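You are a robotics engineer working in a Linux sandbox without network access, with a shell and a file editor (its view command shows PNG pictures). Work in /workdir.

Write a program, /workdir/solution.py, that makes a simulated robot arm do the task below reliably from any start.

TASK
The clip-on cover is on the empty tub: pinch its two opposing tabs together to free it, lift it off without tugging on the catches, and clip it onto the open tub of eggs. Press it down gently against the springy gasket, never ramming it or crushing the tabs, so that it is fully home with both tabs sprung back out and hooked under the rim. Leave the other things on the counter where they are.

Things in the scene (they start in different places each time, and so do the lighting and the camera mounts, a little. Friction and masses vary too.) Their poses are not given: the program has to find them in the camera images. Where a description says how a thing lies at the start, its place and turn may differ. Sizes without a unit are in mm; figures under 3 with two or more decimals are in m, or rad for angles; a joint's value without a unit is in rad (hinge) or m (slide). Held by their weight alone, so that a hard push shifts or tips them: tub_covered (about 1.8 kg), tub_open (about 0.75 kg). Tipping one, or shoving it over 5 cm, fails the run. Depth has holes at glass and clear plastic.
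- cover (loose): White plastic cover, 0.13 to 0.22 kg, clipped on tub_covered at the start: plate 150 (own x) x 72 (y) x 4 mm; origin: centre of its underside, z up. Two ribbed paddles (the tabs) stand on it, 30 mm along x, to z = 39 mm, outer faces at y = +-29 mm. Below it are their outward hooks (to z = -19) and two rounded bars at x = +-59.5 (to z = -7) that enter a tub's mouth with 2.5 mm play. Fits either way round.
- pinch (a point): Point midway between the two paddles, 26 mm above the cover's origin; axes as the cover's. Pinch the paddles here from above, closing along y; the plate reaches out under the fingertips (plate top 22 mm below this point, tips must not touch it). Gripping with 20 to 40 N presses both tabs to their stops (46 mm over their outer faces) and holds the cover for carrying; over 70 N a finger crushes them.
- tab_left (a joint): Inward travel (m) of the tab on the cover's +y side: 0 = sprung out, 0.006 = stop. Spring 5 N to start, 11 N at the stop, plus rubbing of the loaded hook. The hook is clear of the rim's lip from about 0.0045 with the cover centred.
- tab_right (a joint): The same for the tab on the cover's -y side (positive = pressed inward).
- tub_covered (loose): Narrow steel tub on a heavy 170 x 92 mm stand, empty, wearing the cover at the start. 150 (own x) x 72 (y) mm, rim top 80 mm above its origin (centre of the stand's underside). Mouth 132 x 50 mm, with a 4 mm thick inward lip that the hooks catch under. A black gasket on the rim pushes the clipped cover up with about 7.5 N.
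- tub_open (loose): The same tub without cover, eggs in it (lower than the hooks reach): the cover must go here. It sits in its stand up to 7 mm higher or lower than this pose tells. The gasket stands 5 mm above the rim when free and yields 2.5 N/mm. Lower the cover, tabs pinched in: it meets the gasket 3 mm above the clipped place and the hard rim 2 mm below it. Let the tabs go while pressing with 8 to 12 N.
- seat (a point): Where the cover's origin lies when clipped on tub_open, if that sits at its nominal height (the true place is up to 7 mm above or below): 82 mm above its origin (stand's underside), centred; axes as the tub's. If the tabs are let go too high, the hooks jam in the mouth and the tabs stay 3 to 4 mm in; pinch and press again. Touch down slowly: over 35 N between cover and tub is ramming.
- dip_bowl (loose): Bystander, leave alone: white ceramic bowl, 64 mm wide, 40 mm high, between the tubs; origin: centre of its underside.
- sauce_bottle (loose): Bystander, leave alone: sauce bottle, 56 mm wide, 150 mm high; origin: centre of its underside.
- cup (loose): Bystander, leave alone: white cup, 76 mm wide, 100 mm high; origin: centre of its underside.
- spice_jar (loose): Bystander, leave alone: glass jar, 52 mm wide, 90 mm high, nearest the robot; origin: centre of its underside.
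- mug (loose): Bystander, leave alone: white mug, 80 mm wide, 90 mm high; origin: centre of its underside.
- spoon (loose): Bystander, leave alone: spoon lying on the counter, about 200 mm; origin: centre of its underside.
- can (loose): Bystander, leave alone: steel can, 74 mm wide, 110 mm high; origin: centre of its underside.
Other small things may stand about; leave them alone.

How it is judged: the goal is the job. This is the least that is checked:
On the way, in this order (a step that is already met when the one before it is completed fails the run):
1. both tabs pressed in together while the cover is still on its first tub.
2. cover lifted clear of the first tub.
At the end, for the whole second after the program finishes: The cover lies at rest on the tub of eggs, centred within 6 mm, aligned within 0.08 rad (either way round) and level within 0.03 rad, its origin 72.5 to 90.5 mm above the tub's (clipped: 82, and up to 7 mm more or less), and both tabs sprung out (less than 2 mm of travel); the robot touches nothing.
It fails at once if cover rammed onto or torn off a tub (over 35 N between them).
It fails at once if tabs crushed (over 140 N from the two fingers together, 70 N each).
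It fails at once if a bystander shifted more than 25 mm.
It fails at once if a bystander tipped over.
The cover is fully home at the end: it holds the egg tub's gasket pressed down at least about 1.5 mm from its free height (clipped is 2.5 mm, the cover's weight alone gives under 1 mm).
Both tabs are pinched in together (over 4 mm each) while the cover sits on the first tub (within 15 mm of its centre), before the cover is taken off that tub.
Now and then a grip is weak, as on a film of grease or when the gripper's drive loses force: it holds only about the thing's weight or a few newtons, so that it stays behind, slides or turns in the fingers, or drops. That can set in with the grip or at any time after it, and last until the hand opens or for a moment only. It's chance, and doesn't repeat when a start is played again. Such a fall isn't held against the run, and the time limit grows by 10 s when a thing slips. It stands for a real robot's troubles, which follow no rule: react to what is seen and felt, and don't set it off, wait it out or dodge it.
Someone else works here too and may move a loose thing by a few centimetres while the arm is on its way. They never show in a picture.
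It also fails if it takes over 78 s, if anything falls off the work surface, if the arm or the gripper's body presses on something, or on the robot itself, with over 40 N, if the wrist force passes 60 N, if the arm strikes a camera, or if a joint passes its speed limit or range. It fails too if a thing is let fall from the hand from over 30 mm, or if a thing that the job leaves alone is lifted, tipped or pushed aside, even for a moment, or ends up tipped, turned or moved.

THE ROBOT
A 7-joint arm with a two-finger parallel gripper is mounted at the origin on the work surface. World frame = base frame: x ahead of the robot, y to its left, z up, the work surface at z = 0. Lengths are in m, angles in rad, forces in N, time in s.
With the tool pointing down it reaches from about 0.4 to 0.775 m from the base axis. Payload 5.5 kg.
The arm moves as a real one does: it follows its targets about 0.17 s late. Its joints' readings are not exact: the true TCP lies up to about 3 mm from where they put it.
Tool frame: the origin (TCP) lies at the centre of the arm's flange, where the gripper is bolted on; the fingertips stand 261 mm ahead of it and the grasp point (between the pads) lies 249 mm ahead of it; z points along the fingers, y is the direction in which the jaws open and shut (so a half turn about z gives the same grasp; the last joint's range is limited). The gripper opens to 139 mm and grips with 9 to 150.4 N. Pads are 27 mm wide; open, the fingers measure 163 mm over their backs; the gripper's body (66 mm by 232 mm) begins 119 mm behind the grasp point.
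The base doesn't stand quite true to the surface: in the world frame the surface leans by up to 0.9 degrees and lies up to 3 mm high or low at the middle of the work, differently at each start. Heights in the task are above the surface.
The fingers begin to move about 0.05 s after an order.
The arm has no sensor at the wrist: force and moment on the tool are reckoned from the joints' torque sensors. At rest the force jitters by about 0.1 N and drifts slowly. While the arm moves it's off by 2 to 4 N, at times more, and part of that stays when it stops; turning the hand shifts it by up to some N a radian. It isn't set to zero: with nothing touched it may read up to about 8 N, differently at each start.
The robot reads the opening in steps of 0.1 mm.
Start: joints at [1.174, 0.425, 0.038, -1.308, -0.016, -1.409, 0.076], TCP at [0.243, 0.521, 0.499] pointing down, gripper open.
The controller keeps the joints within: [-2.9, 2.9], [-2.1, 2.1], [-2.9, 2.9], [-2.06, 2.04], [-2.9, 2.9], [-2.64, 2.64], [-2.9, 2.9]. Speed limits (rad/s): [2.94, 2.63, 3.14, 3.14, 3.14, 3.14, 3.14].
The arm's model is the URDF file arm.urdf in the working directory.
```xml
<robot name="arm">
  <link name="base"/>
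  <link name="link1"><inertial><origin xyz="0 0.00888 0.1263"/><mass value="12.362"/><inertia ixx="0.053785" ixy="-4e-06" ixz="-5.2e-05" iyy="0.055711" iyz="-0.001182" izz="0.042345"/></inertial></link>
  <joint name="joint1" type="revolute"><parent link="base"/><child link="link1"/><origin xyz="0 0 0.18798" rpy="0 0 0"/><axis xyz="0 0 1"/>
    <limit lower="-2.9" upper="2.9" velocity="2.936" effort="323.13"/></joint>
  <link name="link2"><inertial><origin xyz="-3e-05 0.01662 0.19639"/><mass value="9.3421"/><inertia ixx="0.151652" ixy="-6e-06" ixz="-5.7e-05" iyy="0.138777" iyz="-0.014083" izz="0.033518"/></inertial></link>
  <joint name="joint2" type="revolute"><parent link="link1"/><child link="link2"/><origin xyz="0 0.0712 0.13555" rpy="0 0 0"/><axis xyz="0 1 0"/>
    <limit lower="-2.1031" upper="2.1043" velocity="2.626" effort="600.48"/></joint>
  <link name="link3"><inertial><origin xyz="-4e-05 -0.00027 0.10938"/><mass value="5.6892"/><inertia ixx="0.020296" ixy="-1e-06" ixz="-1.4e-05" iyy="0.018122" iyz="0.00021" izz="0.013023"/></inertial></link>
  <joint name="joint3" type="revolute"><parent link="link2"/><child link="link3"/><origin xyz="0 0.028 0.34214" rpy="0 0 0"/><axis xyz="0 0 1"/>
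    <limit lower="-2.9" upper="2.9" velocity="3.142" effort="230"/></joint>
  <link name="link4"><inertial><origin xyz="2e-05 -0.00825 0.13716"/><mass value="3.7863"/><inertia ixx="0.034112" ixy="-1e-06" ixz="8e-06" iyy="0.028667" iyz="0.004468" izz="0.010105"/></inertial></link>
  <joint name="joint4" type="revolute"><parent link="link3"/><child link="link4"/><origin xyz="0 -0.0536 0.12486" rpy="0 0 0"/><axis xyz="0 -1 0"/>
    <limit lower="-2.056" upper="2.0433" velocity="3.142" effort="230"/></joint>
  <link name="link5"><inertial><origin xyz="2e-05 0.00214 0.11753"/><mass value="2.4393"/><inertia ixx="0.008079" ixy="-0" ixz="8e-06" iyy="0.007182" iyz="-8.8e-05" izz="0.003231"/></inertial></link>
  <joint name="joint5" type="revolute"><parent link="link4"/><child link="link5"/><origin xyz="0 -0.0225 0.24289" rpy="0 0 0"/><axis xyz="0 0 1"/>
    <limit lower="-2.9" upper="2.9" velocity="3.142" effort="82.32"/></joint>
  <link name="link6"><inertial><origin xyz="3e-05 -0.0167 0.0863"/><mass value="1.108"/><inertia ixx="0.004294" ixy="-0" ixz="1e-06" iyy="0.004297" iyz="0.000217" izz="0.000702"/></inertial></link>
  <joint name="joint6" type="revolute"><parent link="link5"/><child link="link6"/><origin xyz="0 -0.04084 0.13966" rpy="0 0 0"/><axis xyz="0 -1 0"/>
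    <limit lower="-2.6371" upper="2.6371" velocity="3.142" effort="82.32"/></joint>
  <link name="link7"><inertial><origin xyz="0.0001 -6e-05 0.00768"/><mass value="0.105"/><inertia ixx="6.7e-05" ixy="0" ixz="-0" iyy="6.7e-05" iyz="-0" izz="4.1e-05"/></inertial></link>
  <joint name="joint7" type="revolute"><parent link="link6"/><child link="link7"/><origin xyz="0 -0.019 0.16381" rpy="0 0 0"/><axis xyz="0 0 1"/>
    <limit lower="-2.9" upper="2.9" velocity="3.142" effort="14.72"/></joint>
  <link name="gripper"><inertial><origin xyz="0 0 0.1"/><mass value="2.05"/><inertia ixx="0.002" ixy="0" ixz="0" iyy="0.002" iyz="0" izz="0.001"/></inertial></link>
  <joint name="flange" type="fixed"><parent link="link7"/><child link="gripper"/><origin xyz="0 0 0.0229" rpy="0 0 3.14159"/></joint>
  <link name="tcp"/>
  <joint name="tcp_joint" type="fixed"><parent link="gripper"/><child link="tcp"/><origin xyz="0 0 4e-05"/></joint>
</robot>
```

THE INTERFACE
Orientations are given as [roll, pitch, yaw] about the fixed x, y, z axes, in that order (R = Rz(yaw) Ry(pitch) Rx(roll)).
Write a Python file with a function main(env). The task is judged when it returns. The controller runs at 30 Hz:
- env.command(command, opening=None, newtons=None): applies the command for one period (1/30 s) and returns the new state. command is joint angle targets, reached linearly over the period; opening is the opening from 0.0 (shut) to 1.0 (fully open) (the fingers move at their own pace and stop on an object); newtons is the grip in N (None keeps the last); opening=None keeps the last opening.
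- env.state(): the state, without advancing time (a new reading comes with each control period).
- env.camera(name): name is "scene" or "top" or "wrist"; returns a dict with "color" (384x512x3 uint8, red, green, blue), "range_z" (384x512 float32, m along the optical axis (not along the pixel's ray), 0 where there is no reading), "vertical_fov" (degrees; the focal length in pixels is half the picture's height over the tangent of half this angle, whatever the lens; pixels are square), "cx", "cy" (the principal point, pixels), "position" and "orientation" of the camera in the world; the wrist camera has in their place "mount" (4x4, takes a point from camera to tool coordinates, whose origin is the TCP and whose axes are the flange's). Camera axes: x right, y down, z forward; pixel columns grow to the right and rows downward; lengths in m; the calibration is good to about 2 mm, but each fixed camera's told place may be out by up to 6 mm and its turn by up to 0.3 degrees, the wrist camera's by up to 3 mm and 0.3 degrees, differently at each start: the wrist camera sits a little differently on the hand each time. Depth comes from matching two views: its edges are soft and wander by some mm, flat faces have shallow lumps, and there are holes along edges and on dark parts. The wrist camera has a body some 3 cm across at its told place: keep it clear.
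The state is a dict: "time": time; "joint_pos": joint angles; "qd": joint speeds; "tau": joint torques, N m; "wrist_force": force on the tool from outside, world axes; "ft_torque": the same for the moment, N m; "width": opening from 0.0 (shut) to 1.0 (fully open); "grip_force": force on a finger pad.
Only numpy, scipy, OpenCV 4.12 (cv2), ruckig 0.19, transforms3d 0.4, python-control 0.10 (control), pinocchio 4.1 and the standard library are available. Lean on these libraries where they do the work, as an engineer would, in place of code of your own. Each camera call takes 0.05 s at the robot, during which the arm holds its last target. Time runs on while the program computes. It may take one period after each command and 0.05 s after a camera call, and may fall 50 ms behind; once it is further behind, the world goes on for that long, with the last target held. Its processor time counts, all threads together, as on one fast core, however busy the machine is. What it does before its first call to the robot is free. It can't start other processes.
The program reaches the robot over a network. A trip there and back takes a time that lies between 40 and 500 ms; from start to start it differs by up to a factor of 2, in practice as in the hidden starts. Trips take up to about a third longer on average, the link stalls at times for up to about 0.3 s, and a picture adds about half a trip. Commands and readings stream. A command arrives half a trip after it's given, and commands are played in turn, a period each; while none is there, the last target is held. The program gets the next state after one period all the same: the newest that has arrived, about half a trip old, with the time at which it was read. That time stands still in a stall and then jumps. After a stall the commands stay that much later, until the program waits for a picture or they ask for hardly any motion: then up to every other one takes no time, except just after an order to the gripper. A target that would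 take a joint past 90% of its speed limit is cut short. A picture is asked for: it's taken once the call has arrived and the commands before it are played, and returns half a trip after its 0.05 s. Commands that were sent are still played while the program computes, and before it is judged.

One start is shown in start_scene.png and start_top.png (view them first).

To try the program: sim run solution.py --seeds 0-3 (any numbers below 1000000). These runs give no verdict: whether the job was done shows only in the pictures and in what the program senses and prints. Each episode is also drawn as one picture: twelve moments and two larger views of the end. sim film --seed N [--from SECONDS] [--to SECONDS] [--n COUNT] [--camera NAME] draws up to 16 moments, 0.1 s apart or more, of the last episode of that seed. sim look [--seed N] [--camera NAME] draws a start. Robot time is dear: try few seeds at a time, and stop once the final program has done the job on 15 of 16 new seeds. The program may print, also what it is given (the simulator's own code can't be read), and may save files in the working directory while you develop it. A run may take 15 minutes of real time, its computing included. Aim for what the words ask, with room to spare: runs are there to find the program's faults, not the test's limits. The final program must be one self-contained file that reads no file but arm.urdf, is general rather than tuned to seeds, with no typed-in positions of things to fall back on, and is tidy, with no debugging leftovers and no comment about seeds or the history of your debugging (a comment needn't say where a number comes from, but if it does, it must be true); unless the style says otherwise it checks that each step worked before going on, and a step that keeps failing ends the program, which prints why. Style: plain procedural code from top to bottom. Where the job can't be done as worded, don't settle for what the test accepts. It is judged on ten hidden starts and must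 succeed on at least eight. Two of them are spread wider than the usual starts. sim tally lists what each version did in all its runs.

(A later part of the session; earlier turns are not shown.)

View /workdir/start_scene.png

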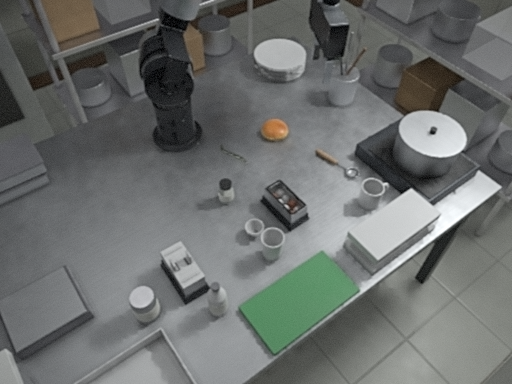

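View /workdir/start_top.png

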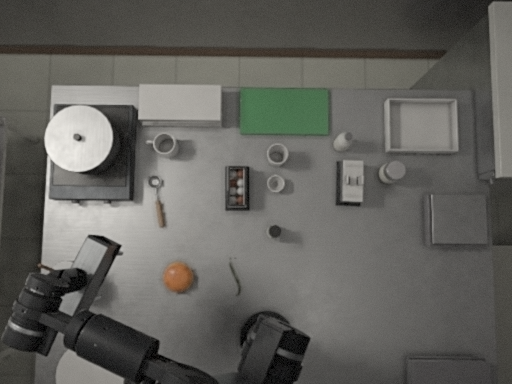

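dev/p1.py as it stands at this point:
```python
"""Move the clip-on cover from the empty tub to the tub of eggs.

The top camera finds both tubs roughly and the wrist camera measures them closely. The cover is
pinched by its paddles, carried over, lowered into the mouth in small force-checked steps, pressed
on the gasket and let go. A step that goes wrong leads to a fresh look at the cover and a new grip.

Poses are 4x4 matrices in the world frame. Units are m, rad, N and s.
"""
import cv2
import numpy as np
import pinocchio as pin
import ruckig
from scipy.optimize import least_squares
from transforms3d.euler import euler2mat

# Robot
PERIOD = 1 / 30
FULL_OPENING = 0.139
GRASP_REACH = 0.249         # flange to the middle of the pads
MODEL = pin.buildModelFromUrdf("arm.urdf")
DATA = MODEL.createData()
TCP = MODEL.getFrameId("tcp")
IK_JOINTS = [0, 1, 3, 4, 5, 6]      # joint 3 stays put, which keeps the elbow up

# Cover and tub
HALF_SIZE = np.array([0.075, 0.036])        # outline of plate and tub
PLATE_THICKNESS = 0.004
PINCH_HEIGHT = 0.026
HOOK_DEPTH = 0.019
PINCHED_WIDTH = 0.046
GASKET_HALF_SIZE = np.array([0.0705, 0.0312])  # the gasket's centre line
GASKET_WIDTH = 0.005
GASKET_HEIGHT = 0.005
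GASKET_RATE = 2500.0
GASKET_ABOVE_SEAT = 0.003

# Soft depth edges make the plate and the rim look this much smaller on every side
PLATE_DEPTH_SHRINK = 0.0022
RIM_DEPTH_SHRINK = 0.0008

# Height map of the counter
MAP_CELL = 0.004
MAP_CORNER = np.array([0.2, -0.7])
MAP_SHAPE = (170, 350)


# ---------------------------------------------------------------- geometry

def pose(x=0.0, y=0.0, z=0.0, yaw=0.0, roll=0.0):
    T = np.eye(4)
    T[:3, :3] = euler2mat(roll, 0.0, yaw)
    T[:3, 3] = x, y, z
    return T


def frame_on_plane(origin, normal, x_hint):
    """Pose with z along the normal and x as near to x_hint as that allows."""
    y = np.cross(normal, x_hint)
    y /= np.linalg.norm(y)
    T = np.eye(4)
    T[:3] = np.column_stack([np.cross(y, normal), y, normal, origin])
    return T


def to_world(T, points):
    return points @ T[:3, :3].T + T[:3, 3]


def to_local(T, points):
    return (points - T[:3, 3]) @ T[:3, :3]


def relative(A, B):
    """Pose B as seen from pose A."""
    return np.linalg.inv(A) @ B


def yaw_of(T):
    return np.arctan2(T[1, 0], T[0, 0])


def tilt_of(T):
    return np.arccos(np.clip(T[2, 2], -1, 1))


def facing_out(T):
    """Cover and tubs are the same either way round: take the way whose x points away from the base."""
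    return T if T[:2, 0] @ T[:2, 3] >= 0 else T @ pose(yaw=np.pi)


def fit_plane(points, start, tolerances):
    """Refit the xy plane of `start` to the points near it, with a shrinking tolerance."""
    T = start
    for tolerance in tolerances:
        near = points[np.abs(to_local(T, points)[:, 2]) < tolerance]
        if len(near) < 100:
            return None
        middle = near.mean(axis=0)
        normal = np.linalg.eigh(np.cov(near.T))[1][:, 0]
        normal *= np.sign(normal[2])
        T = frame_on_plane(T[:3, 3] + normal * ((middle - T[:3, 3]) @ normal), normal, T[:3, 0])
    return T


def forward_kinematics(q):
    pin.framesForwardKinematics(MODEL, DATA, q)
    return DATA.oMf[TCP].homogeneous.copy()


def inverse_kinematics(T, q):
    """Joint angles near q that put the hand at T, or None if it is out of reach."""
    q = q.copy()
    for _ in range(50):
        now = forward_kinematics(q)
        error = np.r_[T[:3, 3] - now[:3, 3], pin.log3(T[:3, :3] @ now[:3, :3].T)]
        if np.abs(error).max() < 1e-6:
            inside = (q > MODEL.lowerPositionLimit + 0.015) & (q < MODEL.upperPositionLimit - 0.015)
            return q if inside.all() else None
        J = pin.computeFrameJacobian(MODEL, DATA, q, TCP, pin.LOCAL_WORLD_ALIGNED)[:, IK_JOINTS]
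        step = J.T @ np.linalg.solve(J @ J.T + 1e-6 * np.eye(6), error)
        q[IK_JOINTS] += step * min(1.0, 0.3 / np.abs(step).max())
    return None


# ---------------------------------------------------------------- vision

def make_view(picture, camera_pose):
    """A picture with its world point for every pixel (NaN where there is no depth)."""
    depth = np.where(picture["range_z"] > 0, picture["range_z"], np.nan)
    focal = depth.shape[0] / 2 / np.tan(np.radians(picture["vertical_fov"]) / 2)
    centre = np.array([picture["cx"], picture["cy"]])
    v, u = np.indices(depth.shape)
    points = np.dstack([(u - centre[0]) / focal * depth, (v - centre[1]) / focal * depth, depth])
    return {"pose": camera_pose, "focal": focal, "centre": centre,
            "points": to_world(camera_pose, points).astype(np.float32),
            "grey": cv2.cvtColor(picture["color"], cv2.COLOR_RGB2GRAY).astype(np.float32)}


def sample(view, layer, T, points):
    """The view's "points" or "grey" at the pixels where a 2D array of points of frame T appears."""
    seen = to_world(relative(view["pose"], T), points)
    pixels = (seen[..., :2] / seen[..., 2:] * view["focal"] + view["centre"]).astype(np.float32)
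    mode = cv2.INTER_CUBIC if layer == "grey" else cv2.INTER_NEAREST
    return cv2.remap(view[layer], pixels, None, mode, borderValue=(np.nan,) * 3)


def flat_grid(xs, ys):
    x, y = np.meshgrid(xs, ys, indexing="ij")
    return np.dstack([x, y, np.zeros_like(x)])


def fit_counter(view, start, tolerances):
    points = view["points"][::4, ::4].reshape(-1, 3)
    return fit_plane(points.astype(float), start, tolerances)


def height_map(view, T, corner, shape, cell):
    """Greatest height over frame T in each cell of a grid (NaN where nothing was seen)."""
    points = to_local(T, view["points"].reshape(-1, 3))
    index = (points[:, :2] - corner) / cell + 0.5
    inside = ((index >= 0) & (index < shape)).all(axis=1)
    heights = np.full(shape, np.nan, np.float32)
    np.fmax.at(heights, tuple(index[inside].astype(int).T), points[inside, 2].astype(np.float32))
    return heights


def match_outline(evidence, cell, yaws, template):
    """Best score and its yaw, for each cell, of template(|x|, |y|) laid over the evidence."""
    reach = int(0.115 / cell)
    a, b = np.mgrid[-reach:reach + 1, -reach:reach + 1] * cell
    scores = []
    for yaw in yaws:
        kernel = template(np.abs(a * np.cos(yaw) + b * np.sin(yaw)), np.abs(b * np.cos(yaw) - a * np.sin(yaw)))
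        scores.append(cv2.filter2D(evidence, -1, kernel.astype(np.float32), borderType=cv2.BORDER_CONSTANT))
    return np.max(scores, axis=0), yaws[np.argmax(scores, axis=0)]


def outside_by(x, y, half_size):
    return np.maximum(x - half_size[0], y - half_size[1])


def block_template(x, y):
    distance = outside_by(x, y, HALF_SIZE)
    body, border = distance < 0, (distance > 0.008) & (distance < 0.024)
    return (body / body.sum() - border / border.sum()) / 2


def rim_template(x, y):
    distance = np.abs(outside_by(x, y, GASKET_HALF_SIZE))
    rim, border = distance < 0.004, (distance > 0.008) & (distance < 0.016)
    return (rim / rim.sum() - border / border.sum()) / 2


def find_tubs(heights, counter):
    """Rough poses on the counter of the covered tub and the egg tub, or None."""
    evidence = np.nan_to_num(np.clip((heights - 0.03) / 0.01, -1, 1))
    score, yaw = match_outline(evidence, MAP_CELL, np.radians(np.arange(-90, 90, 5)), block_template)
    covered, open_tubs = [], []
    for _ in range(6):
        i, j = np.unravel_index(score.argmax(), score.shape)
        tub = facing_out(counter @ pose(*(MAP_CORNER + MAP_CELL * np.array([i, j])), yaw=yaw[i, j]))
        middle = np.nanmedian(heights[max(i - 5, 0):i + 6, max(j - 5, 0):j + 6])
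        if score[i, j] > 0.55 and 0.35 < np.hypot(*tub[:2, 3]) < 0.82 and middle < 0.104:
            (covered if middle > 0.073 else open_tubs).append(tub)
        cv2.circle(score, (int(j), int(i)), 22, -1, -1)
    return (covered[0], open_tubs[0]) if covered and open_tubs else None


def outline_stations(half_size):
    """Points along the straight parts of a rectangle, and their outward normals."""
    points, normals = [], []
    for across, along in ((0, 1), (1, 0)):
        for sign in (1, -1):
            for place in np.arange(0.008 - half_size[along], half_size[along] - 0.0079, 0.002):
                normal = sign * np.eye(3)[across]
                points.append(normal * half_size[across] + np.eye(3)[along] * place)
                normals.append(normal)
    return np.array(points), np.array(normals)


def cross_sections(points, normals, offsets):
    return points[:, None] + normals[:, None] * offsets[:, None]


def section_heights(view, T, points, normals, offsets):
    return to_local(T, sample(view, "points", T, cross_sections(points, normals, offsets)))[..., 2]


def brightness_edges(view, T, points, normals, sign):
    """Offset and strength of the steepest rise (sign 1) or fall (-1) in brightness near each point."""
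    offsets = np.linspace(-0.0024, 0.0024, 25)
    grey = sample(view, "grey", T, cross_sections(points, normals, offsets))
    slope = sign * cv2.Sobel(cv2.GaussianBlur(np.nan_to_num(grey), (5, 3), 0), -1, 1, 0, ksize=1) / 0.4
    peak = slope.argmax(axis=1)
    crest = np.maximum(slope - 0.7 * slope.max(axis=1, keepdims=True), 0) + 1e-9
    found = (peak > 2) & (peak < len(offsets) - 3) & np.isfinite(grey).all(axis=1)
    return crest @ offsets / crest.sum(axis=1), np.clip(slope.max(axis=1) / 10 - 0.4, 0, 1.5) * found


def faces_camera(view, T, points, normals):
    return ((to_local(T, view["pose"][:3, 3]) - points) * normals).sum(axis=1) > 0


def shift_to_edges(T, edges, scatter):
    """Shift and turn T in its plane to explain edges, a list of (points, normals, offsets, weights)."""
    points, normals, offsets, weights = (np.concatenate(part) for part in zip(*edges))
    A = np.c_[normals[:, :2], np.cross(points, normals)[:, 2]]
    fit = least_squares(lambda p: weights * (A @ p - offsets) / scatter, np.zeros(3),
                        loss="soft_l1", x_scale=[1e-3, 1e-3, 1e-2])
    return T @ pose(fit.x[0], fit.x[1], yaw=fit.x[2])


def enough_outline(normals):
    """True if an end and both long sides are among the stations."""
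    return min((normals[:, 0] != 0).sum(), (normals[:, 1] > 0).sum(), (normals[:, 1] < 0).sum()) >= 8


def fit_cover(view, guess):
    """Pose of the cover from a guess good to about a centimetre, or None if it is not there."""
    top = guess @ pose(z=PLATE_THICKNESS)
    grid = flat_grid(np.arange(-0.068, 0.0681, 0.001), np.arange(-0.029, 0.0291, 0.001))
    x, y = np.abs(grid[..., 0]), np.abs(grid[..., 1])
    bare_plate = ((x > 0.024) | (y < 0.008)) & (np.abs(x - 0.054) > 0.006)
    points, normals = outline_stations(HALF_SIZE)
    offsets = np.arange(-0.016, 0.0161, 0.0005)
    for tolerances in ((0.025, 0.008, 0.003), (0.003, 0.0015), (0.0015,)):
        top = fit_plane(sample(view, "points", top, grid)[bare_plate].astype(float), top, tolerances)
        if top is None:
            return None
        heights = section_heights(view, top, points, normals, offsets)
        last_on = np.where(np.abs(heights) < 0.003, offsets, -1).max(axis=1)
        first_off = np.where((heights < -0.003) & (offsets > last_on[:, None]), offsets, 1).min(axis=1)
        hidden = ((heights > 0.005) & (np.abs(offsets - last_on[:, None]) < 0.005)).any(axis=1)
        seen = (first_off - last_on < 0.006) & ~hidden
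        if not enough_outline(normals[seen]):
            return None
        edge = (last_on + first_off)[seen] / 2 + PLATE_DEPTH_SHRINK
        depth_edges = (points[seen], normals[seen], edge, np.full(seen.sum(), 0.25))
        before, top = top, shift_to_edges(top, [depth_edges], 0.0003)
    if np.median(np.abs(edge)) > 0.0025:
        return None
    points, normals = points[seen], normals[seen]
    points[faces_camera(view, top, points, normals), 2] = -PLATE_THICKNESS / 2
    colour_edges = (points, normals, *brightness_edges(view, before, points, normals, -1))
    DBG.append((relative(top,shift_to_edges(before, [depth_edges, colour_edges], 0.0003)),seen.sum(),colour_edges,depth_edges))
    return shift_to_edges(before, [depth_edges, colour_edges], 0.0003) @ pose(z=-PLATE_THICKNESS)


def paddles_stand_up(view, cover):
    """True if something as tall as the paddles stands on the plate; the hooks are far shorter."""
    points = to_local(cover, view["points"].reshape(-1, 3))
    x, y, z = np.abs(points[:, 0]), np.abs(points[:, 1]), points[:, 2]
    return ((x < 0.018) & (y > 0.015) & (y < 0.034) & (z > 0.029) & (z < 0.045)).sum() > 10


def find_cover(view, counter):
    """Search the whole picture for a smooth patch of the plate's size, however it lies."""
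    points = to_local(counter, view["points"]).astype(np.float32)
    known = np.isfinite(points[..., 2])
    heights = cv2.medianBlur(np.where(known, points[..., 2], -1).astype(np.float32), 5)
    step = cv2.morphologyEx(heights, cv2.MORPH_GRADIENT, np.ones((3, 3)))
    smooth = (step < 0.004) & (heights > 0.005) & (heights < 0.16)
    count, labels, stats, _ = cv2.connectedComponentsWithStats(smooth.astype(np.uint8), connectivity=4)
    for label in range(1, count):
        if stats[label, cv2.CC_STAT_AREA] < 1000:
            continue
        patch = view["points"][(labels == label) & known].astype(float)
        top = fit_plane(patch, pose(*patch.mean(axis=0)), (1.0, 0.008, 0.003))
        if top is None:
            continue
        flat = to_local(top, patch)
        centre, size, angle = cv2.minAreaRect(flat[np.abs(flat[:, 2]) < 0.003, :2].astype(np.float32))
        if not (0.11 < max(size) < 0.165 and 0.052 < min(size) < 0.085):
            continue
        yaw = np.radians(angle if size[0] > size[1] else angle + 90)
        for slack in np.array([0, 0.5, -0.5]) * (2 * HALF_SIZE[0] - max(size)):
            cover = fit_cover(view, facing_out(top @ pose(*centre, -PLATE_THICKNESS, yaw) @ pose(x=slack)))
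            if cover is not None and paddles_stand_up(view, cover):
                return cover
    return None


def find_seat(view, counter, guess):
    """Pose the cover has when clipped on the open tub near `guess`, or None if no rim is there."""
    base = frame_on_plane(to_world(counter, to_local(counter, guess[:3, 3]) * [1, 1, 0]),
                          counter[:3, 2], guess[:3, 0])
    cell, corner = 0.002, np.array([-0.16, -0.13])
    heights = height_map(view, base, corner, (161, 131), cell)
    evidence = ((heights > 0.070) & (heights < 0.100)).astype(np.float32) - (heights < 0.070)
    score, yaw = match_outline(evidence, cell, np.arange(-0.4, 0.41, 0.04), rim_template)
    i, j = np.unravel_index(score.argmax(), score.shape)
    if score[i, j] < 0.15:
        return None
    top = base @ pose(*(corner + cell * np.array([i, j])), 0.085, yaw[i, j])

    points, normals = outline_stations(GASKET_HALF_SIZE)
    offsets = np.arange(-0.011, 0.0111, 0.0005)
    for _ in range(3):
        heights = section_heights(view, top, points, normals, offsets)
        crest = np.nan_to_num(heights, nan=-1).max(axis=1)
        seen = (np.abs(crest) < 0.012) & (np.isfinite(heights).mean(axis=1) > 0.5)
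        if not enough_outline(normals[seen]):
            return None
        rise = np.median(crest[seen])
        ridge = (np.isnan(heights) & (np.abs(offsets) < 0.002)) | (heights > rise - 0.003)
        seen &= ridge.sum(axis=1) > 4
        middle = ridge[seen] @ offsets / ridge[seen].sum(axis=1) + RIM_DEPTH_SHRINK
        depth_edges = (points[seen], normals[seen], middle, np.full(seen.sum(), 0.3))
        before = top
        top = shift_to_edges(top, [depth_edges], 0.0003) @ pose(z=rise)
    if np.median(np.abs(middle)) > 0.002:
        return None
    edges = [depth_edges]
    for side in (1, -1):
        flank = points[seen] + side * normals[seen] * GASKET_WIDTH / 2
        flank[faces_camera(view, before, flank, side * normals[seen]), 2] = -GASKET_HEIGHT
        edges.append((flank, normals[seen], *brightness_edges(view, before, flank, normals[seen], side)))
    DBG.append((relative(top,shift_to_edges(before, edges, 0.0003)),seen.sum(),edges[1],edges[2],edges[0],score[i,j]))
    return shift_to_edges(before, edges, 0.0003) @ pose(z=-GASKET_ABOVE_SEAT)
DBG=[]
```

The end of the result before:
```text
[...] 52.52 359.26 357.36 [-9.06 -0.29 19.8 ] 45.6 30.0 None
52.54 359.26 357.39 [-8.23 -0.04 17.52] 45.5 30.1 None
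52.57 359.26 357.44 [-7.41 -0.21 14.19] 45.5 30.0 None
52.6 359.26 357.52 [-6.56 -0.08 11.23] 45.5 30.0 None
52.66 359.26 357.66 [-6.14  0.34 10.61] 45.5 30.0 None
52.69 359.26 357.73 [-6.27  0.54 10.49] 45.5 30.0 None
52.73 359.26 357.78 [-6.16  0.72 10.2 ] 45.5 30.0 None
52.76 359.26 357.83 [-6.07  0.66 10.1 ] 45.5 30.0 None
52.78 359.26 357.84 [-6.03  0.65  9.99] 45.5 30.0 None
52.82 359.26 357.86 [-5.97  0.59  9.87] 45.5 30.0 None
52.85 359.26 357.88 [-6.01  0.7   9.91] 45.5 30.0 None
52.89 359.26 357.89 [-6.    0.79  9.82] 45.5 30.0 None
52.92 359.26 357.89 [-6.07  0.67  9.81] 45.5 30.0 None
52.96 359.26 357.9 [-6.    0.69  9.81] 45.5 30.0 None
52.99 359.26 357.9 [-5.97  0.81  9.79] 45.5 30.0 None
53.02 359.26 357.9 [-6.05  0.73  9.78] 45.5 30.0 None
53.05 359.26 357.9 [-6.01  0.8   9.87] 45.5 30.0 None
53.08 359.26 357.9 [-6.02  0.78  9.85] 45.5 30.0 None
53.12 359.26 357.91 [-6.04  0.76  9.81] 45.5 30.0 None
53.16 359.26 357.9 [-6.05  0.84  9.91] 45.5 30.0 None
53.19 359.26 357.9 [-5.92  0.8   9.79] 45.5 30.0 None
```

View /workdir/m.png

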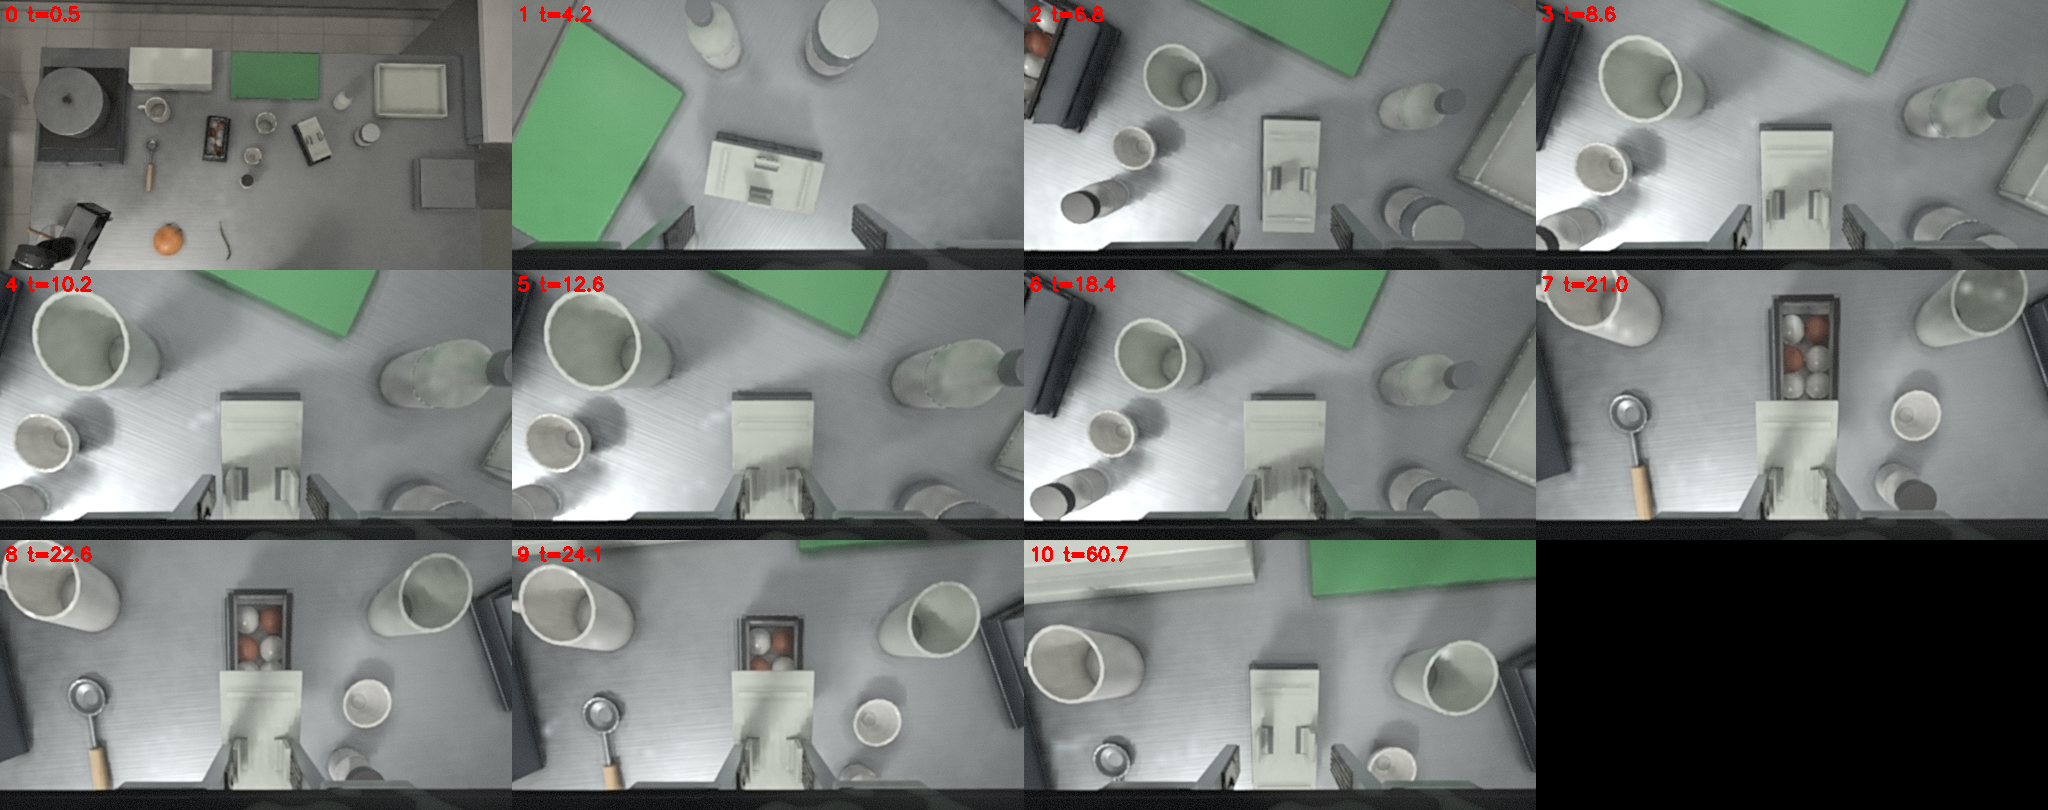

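```bash
cd /workdir/dev; python3 - <<'E'
s=open('p1.py').read()
a=s.index("def fit_counter");b=s.index("def height_map")
s=s[:a]+'''def fit_counter(view, tolerance):
    """Frame on the counter: the plane near z = 0 that holds the most points (RANSAC)."""
    points = view["points"][::5, ::5].reshape(-1, 3).astype(float)
    points = points[np.abs(points[:, 2]) < 0.04]
    A = np.c_[points[:, :2], np.ones(len(points))]
    triples = np.random.default_rng(0).integers(len(points), size=(150, 3))
    planes = (np.linalg.pinv(A[triples]) @ points[triples, 2:])[..., 0]
    a, b, c = planes[(np.abs(A @ planes.T - points[:, 2:]) < tolerance).sum(axis=0).argmax()]
    start = frame_on_plane([0, 0, c], np.array([-a, -b, 1]) / np.linalg.norm([a, b, 1]), [1, 0, 0])
    return fit_plane(points, start, (tolerance,) * 3)


'''+s[b:]
s=s.replace('.astype(np.float32)}','.astype(np.float32)}')
open('p1.py','w').write(s)
E
cat > t6.py <<'E'
import os;os.chdir('/workdir')
from p1 import *
import pickle,sys
np.set_printoptions(suppress=True,linewidth=250,precision=2)
def sh(T): return None if T is None else np.r_[T[:3,3]*1e3,yaw_of(T)*1e3,T[:2,2]*1e3]
def sides(e):
    p,n,o,w=e;return np.array([np.average(o[k],weights=w[k]+1e-9)*1e3 if w[k].sum()>3 else np.nan for k in (n[:,1]>0,n[:,1]<0,n[:,0]>0,n[:,0]<0)]+[w[k].sum() for k in (n[:,1]>0,n[:,1]<0)])
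G=pose(z=PINCH_HEIGHT+GRASP_REACH,roll=np.pi)
for tag in (71599,43386):
  d=pickle.load(open(f'data/run_{tag}.pkl','rb'))
  for gam in (1,2.2):
    V=[]
    for n,c,k in d['pics'][1:]:
        h=forward_kinematics(d['log'][k][3]['joint_pos']);v=make_view(c,h@c['mount']);v['hand']=h;V.append(v)
        v['grey']=np.float32((v['grey']/150)**gam*150/gam)
    C=[fit_counter(v,.002) for v in V];a,b=[find_cover(v,c) for v,c in zip(V[:2],C)]
    dR=(V[0]['hand']-V[1]['hand'])[:2,:2]
    print(tag,gam,'tilt',np.linalg.solve(dR,(C[1]-C[0])[:2,2])*1e3,'shift',np.linalg.solve(dR,(b-a)[:2,3])*1e3)
    for v in V[1:5]: print('  cover',sh(relative(b,fit_cover(v,b))),sides(DBG[-1][2]))
    for v in V[4:9]: print('  held',sh(G@relative(v['hand'],fit_cover(v,v['hand']@np.linalg.inv(G)))),sides(DBG[-1][2]))
    e=V[9]['hand']@np.linalg.inv(G)@pose(z=-.05)
    for v,c in zip(V[6:9],C[6:9]): print('  seat',sh(relative(e,find_seat(v,c,e))),sides(DBG[-1][2]),sides(DBG[-1][3]))
    print('  end',sh(relative(e,fit_cover(V[9],e))))
E
python3 t6.py
```

```text
71599 1 tilt [-0.81 -0.91] shift [-0.09  2.45]
  cover [ 0.   -0.   -0.01 -0.12  0.27  0.79] [ 0.38  0.17 -0.07  0.98 73.33 70.21]
  cover [ 0.27 -0.47  0.34 -0.38  1.09  0.8 ] [ 0.02 -0.08 -0.31   nan 55.5  45.78]
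  cover [-0.01 -0.86  0.58  0.34  1.36  0.35] [-0.01 -0.34 -1.23   nan 37.12 33.45]
  cover [ 0.17 -0.09  0.4   1.27  2.02  2.17] [ 0.44 -0.4  -1.14   nan 35.72 30.59]
  held [ 0.94  2.6   0.12  1.5  12.43 -2.7 ] [ 0.43 -0.38 -1.17   nan 35.65 30.65]
  held [ 0.87  2.89 -0.01 -2.58 10.89 -0.49] [ 0.52 -0.65 -1.14   nan 25.78 27.17]
  held [ 0.82  2.2   0.04  5.46 12.5  -0.85] [ 0.12 -0.33 -1.12   nan 24.27 24.08]
  held [ 0.66  2.24  0.08  4.73 12.3  -3.49] [ 0.02 -0.24 -1.13   nan 26.19 22.4 ]
  held [ 0.75  2.3   0.04  2.45 12.25  0.19] [-0.05 -0.16 -1.1    nan 27.23 21.75]
  seat [ 0.21  2.39 -1.07  3.56 12.34  0.42] [-0.31  0.69 -0.4    nan 70.5  70.5 ] [-0.35 -0.14 -0.72   nan 69.07 63.4 ]
  seat [ 0.6   2.36 -0.73  4.41 12.11  0.71] [-0.51  0.55 -0.12   nan 55.5  53.18] [-0.45 -0.02  0.     nan 55.5  54.  ]
  seat [ 0.01  2.41 -0.47  1.66 11.53  0.16] [-0.56  0.51 -0.61   nan 34.5  33.  ] [-0.45  0.05 -0.27   nan 34.47 34.5 ]
  end [ 1.29  1.89 -0.48 -0.71 12.77  1.29]
71599 2.2 tilt [-0.81 -0.91] shift [0.2  2.42]
  cover [ 0.    0.   -0.01  0.1   0.1   0.38] [ 0.03 -0.01 -0.52  0.78 73.35 68.18]
  cover [ 0.26 -0.39  0.34  0.17  1.06  0.57] [ 0.   -0.25 -0.45   nan 55.5  44.33]
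  cover [ 0.04 -0.78  0.59  1.31  1.65 -0.16] [-0.06 -0.41 -1.45   nan 37.89 31.44]
  cover [0.19 0.01 0.4  2.29 2.17 2.44] [ 0.41 -0.51 -1.45   nan 39.08 29.36]
  held [ 0.66  2.63  0.12  1.79 12.43 -2.7 ] [ 0.39 -0.5  -1.44   nan 39.04 29.34]
  held [ 0.59  2.86 -0.01 -1.24 10.89 -0.49] [ 0.5  -0.73 -1.42   nan 33.89 26.69]
  held [ 0.53  2.25  0.04  4.5  12.5  -0.85] [ 0.03 -0.45 -1.4    nan 28.91 24.95]
  held [ 0.47  2.27  0.08  3.9  12.3  -3.49] [-0.04 -0.34 -1.33   nan 30.38 23.12]
  held [ 0.51  2.34  0.04  1.85 12.25  0.19] [-0.1  -0.27 -1.32   nan 31.22 22.55]
  seat [ 0.48  2.33 -1.07  4.64 12.34  0.42] [-0.13  1.08 -0.07   nan 60.43 47.91] [-0.51 -0.36 -1.23   nan 41.86 19.9 ]
  seat [ 0.61  2.29 -0.73  5.12 12.11  0.71] [-0.37  0.95  0.17   nan 48.68 28.89] [-0.64 -0.25 -0.38   nan 43.18 32.27]
  seat [-0.    2.48 -0.47 -0.3  11.53  0.16] [-0.38  0.88 -0.36   nan 34.46 19.63] [-0.68 -0.19 -0.65   nan 23.72 21.37]
  end [ 0.9   1.87 -0.48  0.59 12.77  1.29]
43386 1 tilt [0.28 2.36] shift [ 1.16 -0.88]
  cover [ 0.    0.    0.   -0.18  0.14 -0.07] [ 0.61  0.32  0.87  0.55 75.   72.  ]
  cover [ 0.74 -0.12  0.26 -1.95  0.85 -3.66] [ 0.08  0.29 -0.06   nan 54.   54.  ]
  cover [ 0.4  -0.23  0.49  1.38  1.61 -1.79] [ 0.16 -0.29 -0.83   nan 41.64 38.86]
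  cover [ 0.5  -0.22  0.25  1.82  1.41 -1.29] [ 0.1  -0.22 -0.67   nan 43.5  40.16]
  held [-1.45 -0.7   0.05  3.63  0.17  3.17] [ 0.12 -0.24 -0.78   nan 43.5  40.4 ]
  held [-1.01 -0.28 -0.07 -2.51 -1.14  2.36] [ 0.2  -0.05  0.59   nan 41.94 40.47]
  held [-1.68 -0.15  0.02  0.57  1.2   3.41] [ 0.44 -0.69 -0.42   nan 42.   16.58]
  held [-1.85 -0.03  0.03 -1.4   1.42  1.88] [ 0.48 -0.71 -0.46   nan 42.   26.  ]
  held [-1.67  0.01 -0.05 -2.95  0.08  1.84] [ 0.51 -0.57 -0.33   nan 42.   32.9 ]
  seat [-1.89 -0.44  0.21 -1.32  0.19  1.32] [-0.03  0.61  0.05   nan 78.   79.4 ] [-0.23  0.13  0.61   nan 53.34 79.5 ]
  seat [-1.79 -0.2   0.07 -1.06 -0.44  1.59] [ 0.05  0.5  -0.46   nan 55.5  54.14] [-0.09  0.05  0.5    nan 39.83 55.5 ]
  seat [-1.6  -0.16  0.09 -2.86  0.26  1.58] [ 0.08  0.5  -0.89   nan 36.   37.13] [-0.06 -0.12 -0.11   nan 15.36 37.5 ]
  end [-1.18 -0.25  0.44  0.49  1.49  1.98]
43386 2.2 tilt [0.28 2.36] shift [ 1.37 -0.83]
  cover [ 0.    0.    0.   -0.02  0.1   0.1 ] [ 0.31 -0.11  0.16  0.22 75.   72.  ]
  cover [ 0.22 -0.06  0.27 -0.25  0.76 -4.09] [-0.09 -0.05 -0.84   nan 54.   53.94]
  cover [ 0.   -0.31  0.49  3.94  1.68 -1.45] [ 0.1  -0.45 -1.38   nan 40.22 26.9 ]
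  cover [ 0.05 -0.26  0.26  3.51  1.4  -0.95] [ 0.05 -0.44 -1.3    nan 42.85 25.36]
  held [-2.01 -0.75  0.05  4.47  0.17  3.17] [ 0.04 -0.44 -1.35   nan 42.87 25.6 ]
  held [-1.88 -0.24 -0.07 -2.12 -1.14  2.36] [ 0.12 -0.23 -0.27   nan 41.56 35.04]
  held [-2.03 -0.21  0.02  0.64  1.2   3.41] [ 0.33 -0.76 -0.76   nan 42.   16.67]
  held [-2.1  -0.12  0.03  0.13  1.42  1.88] [ 0.37 -0.83 -0.73   nan 42.   25.35]
  held [-2.05 -0.11 -0.05 -0.72  0.08  1.84] [ 0.4  -0.67 -0.69   nan 42.   31.19]
  seat [-1.76  0.03  0.21 -4.06  0.19  1.32] [ 0.28  1.27  0.41   nan 65.54 26.95] [  nan -0.53  0.47   nan  2.31 52.61]
  seat [-1.79  0.33  0.07 -3.3  -0.44  1.59] [ 0.43  1.09 -0.08   nan 47.5  15.2 ] [  nan -0.65  0.18   nan  1.16 31.09]
  seat [-1.48  0.36  0.09 -4.82  0.26  1.58] [ 0.43  1.24 -0.33   nan 28.03  9.57] [  nan -0.88 -0.36   nan  0.13 23.07]
  end [-1.79 -0.26  0.44  0.4   1.49  1.98]
```

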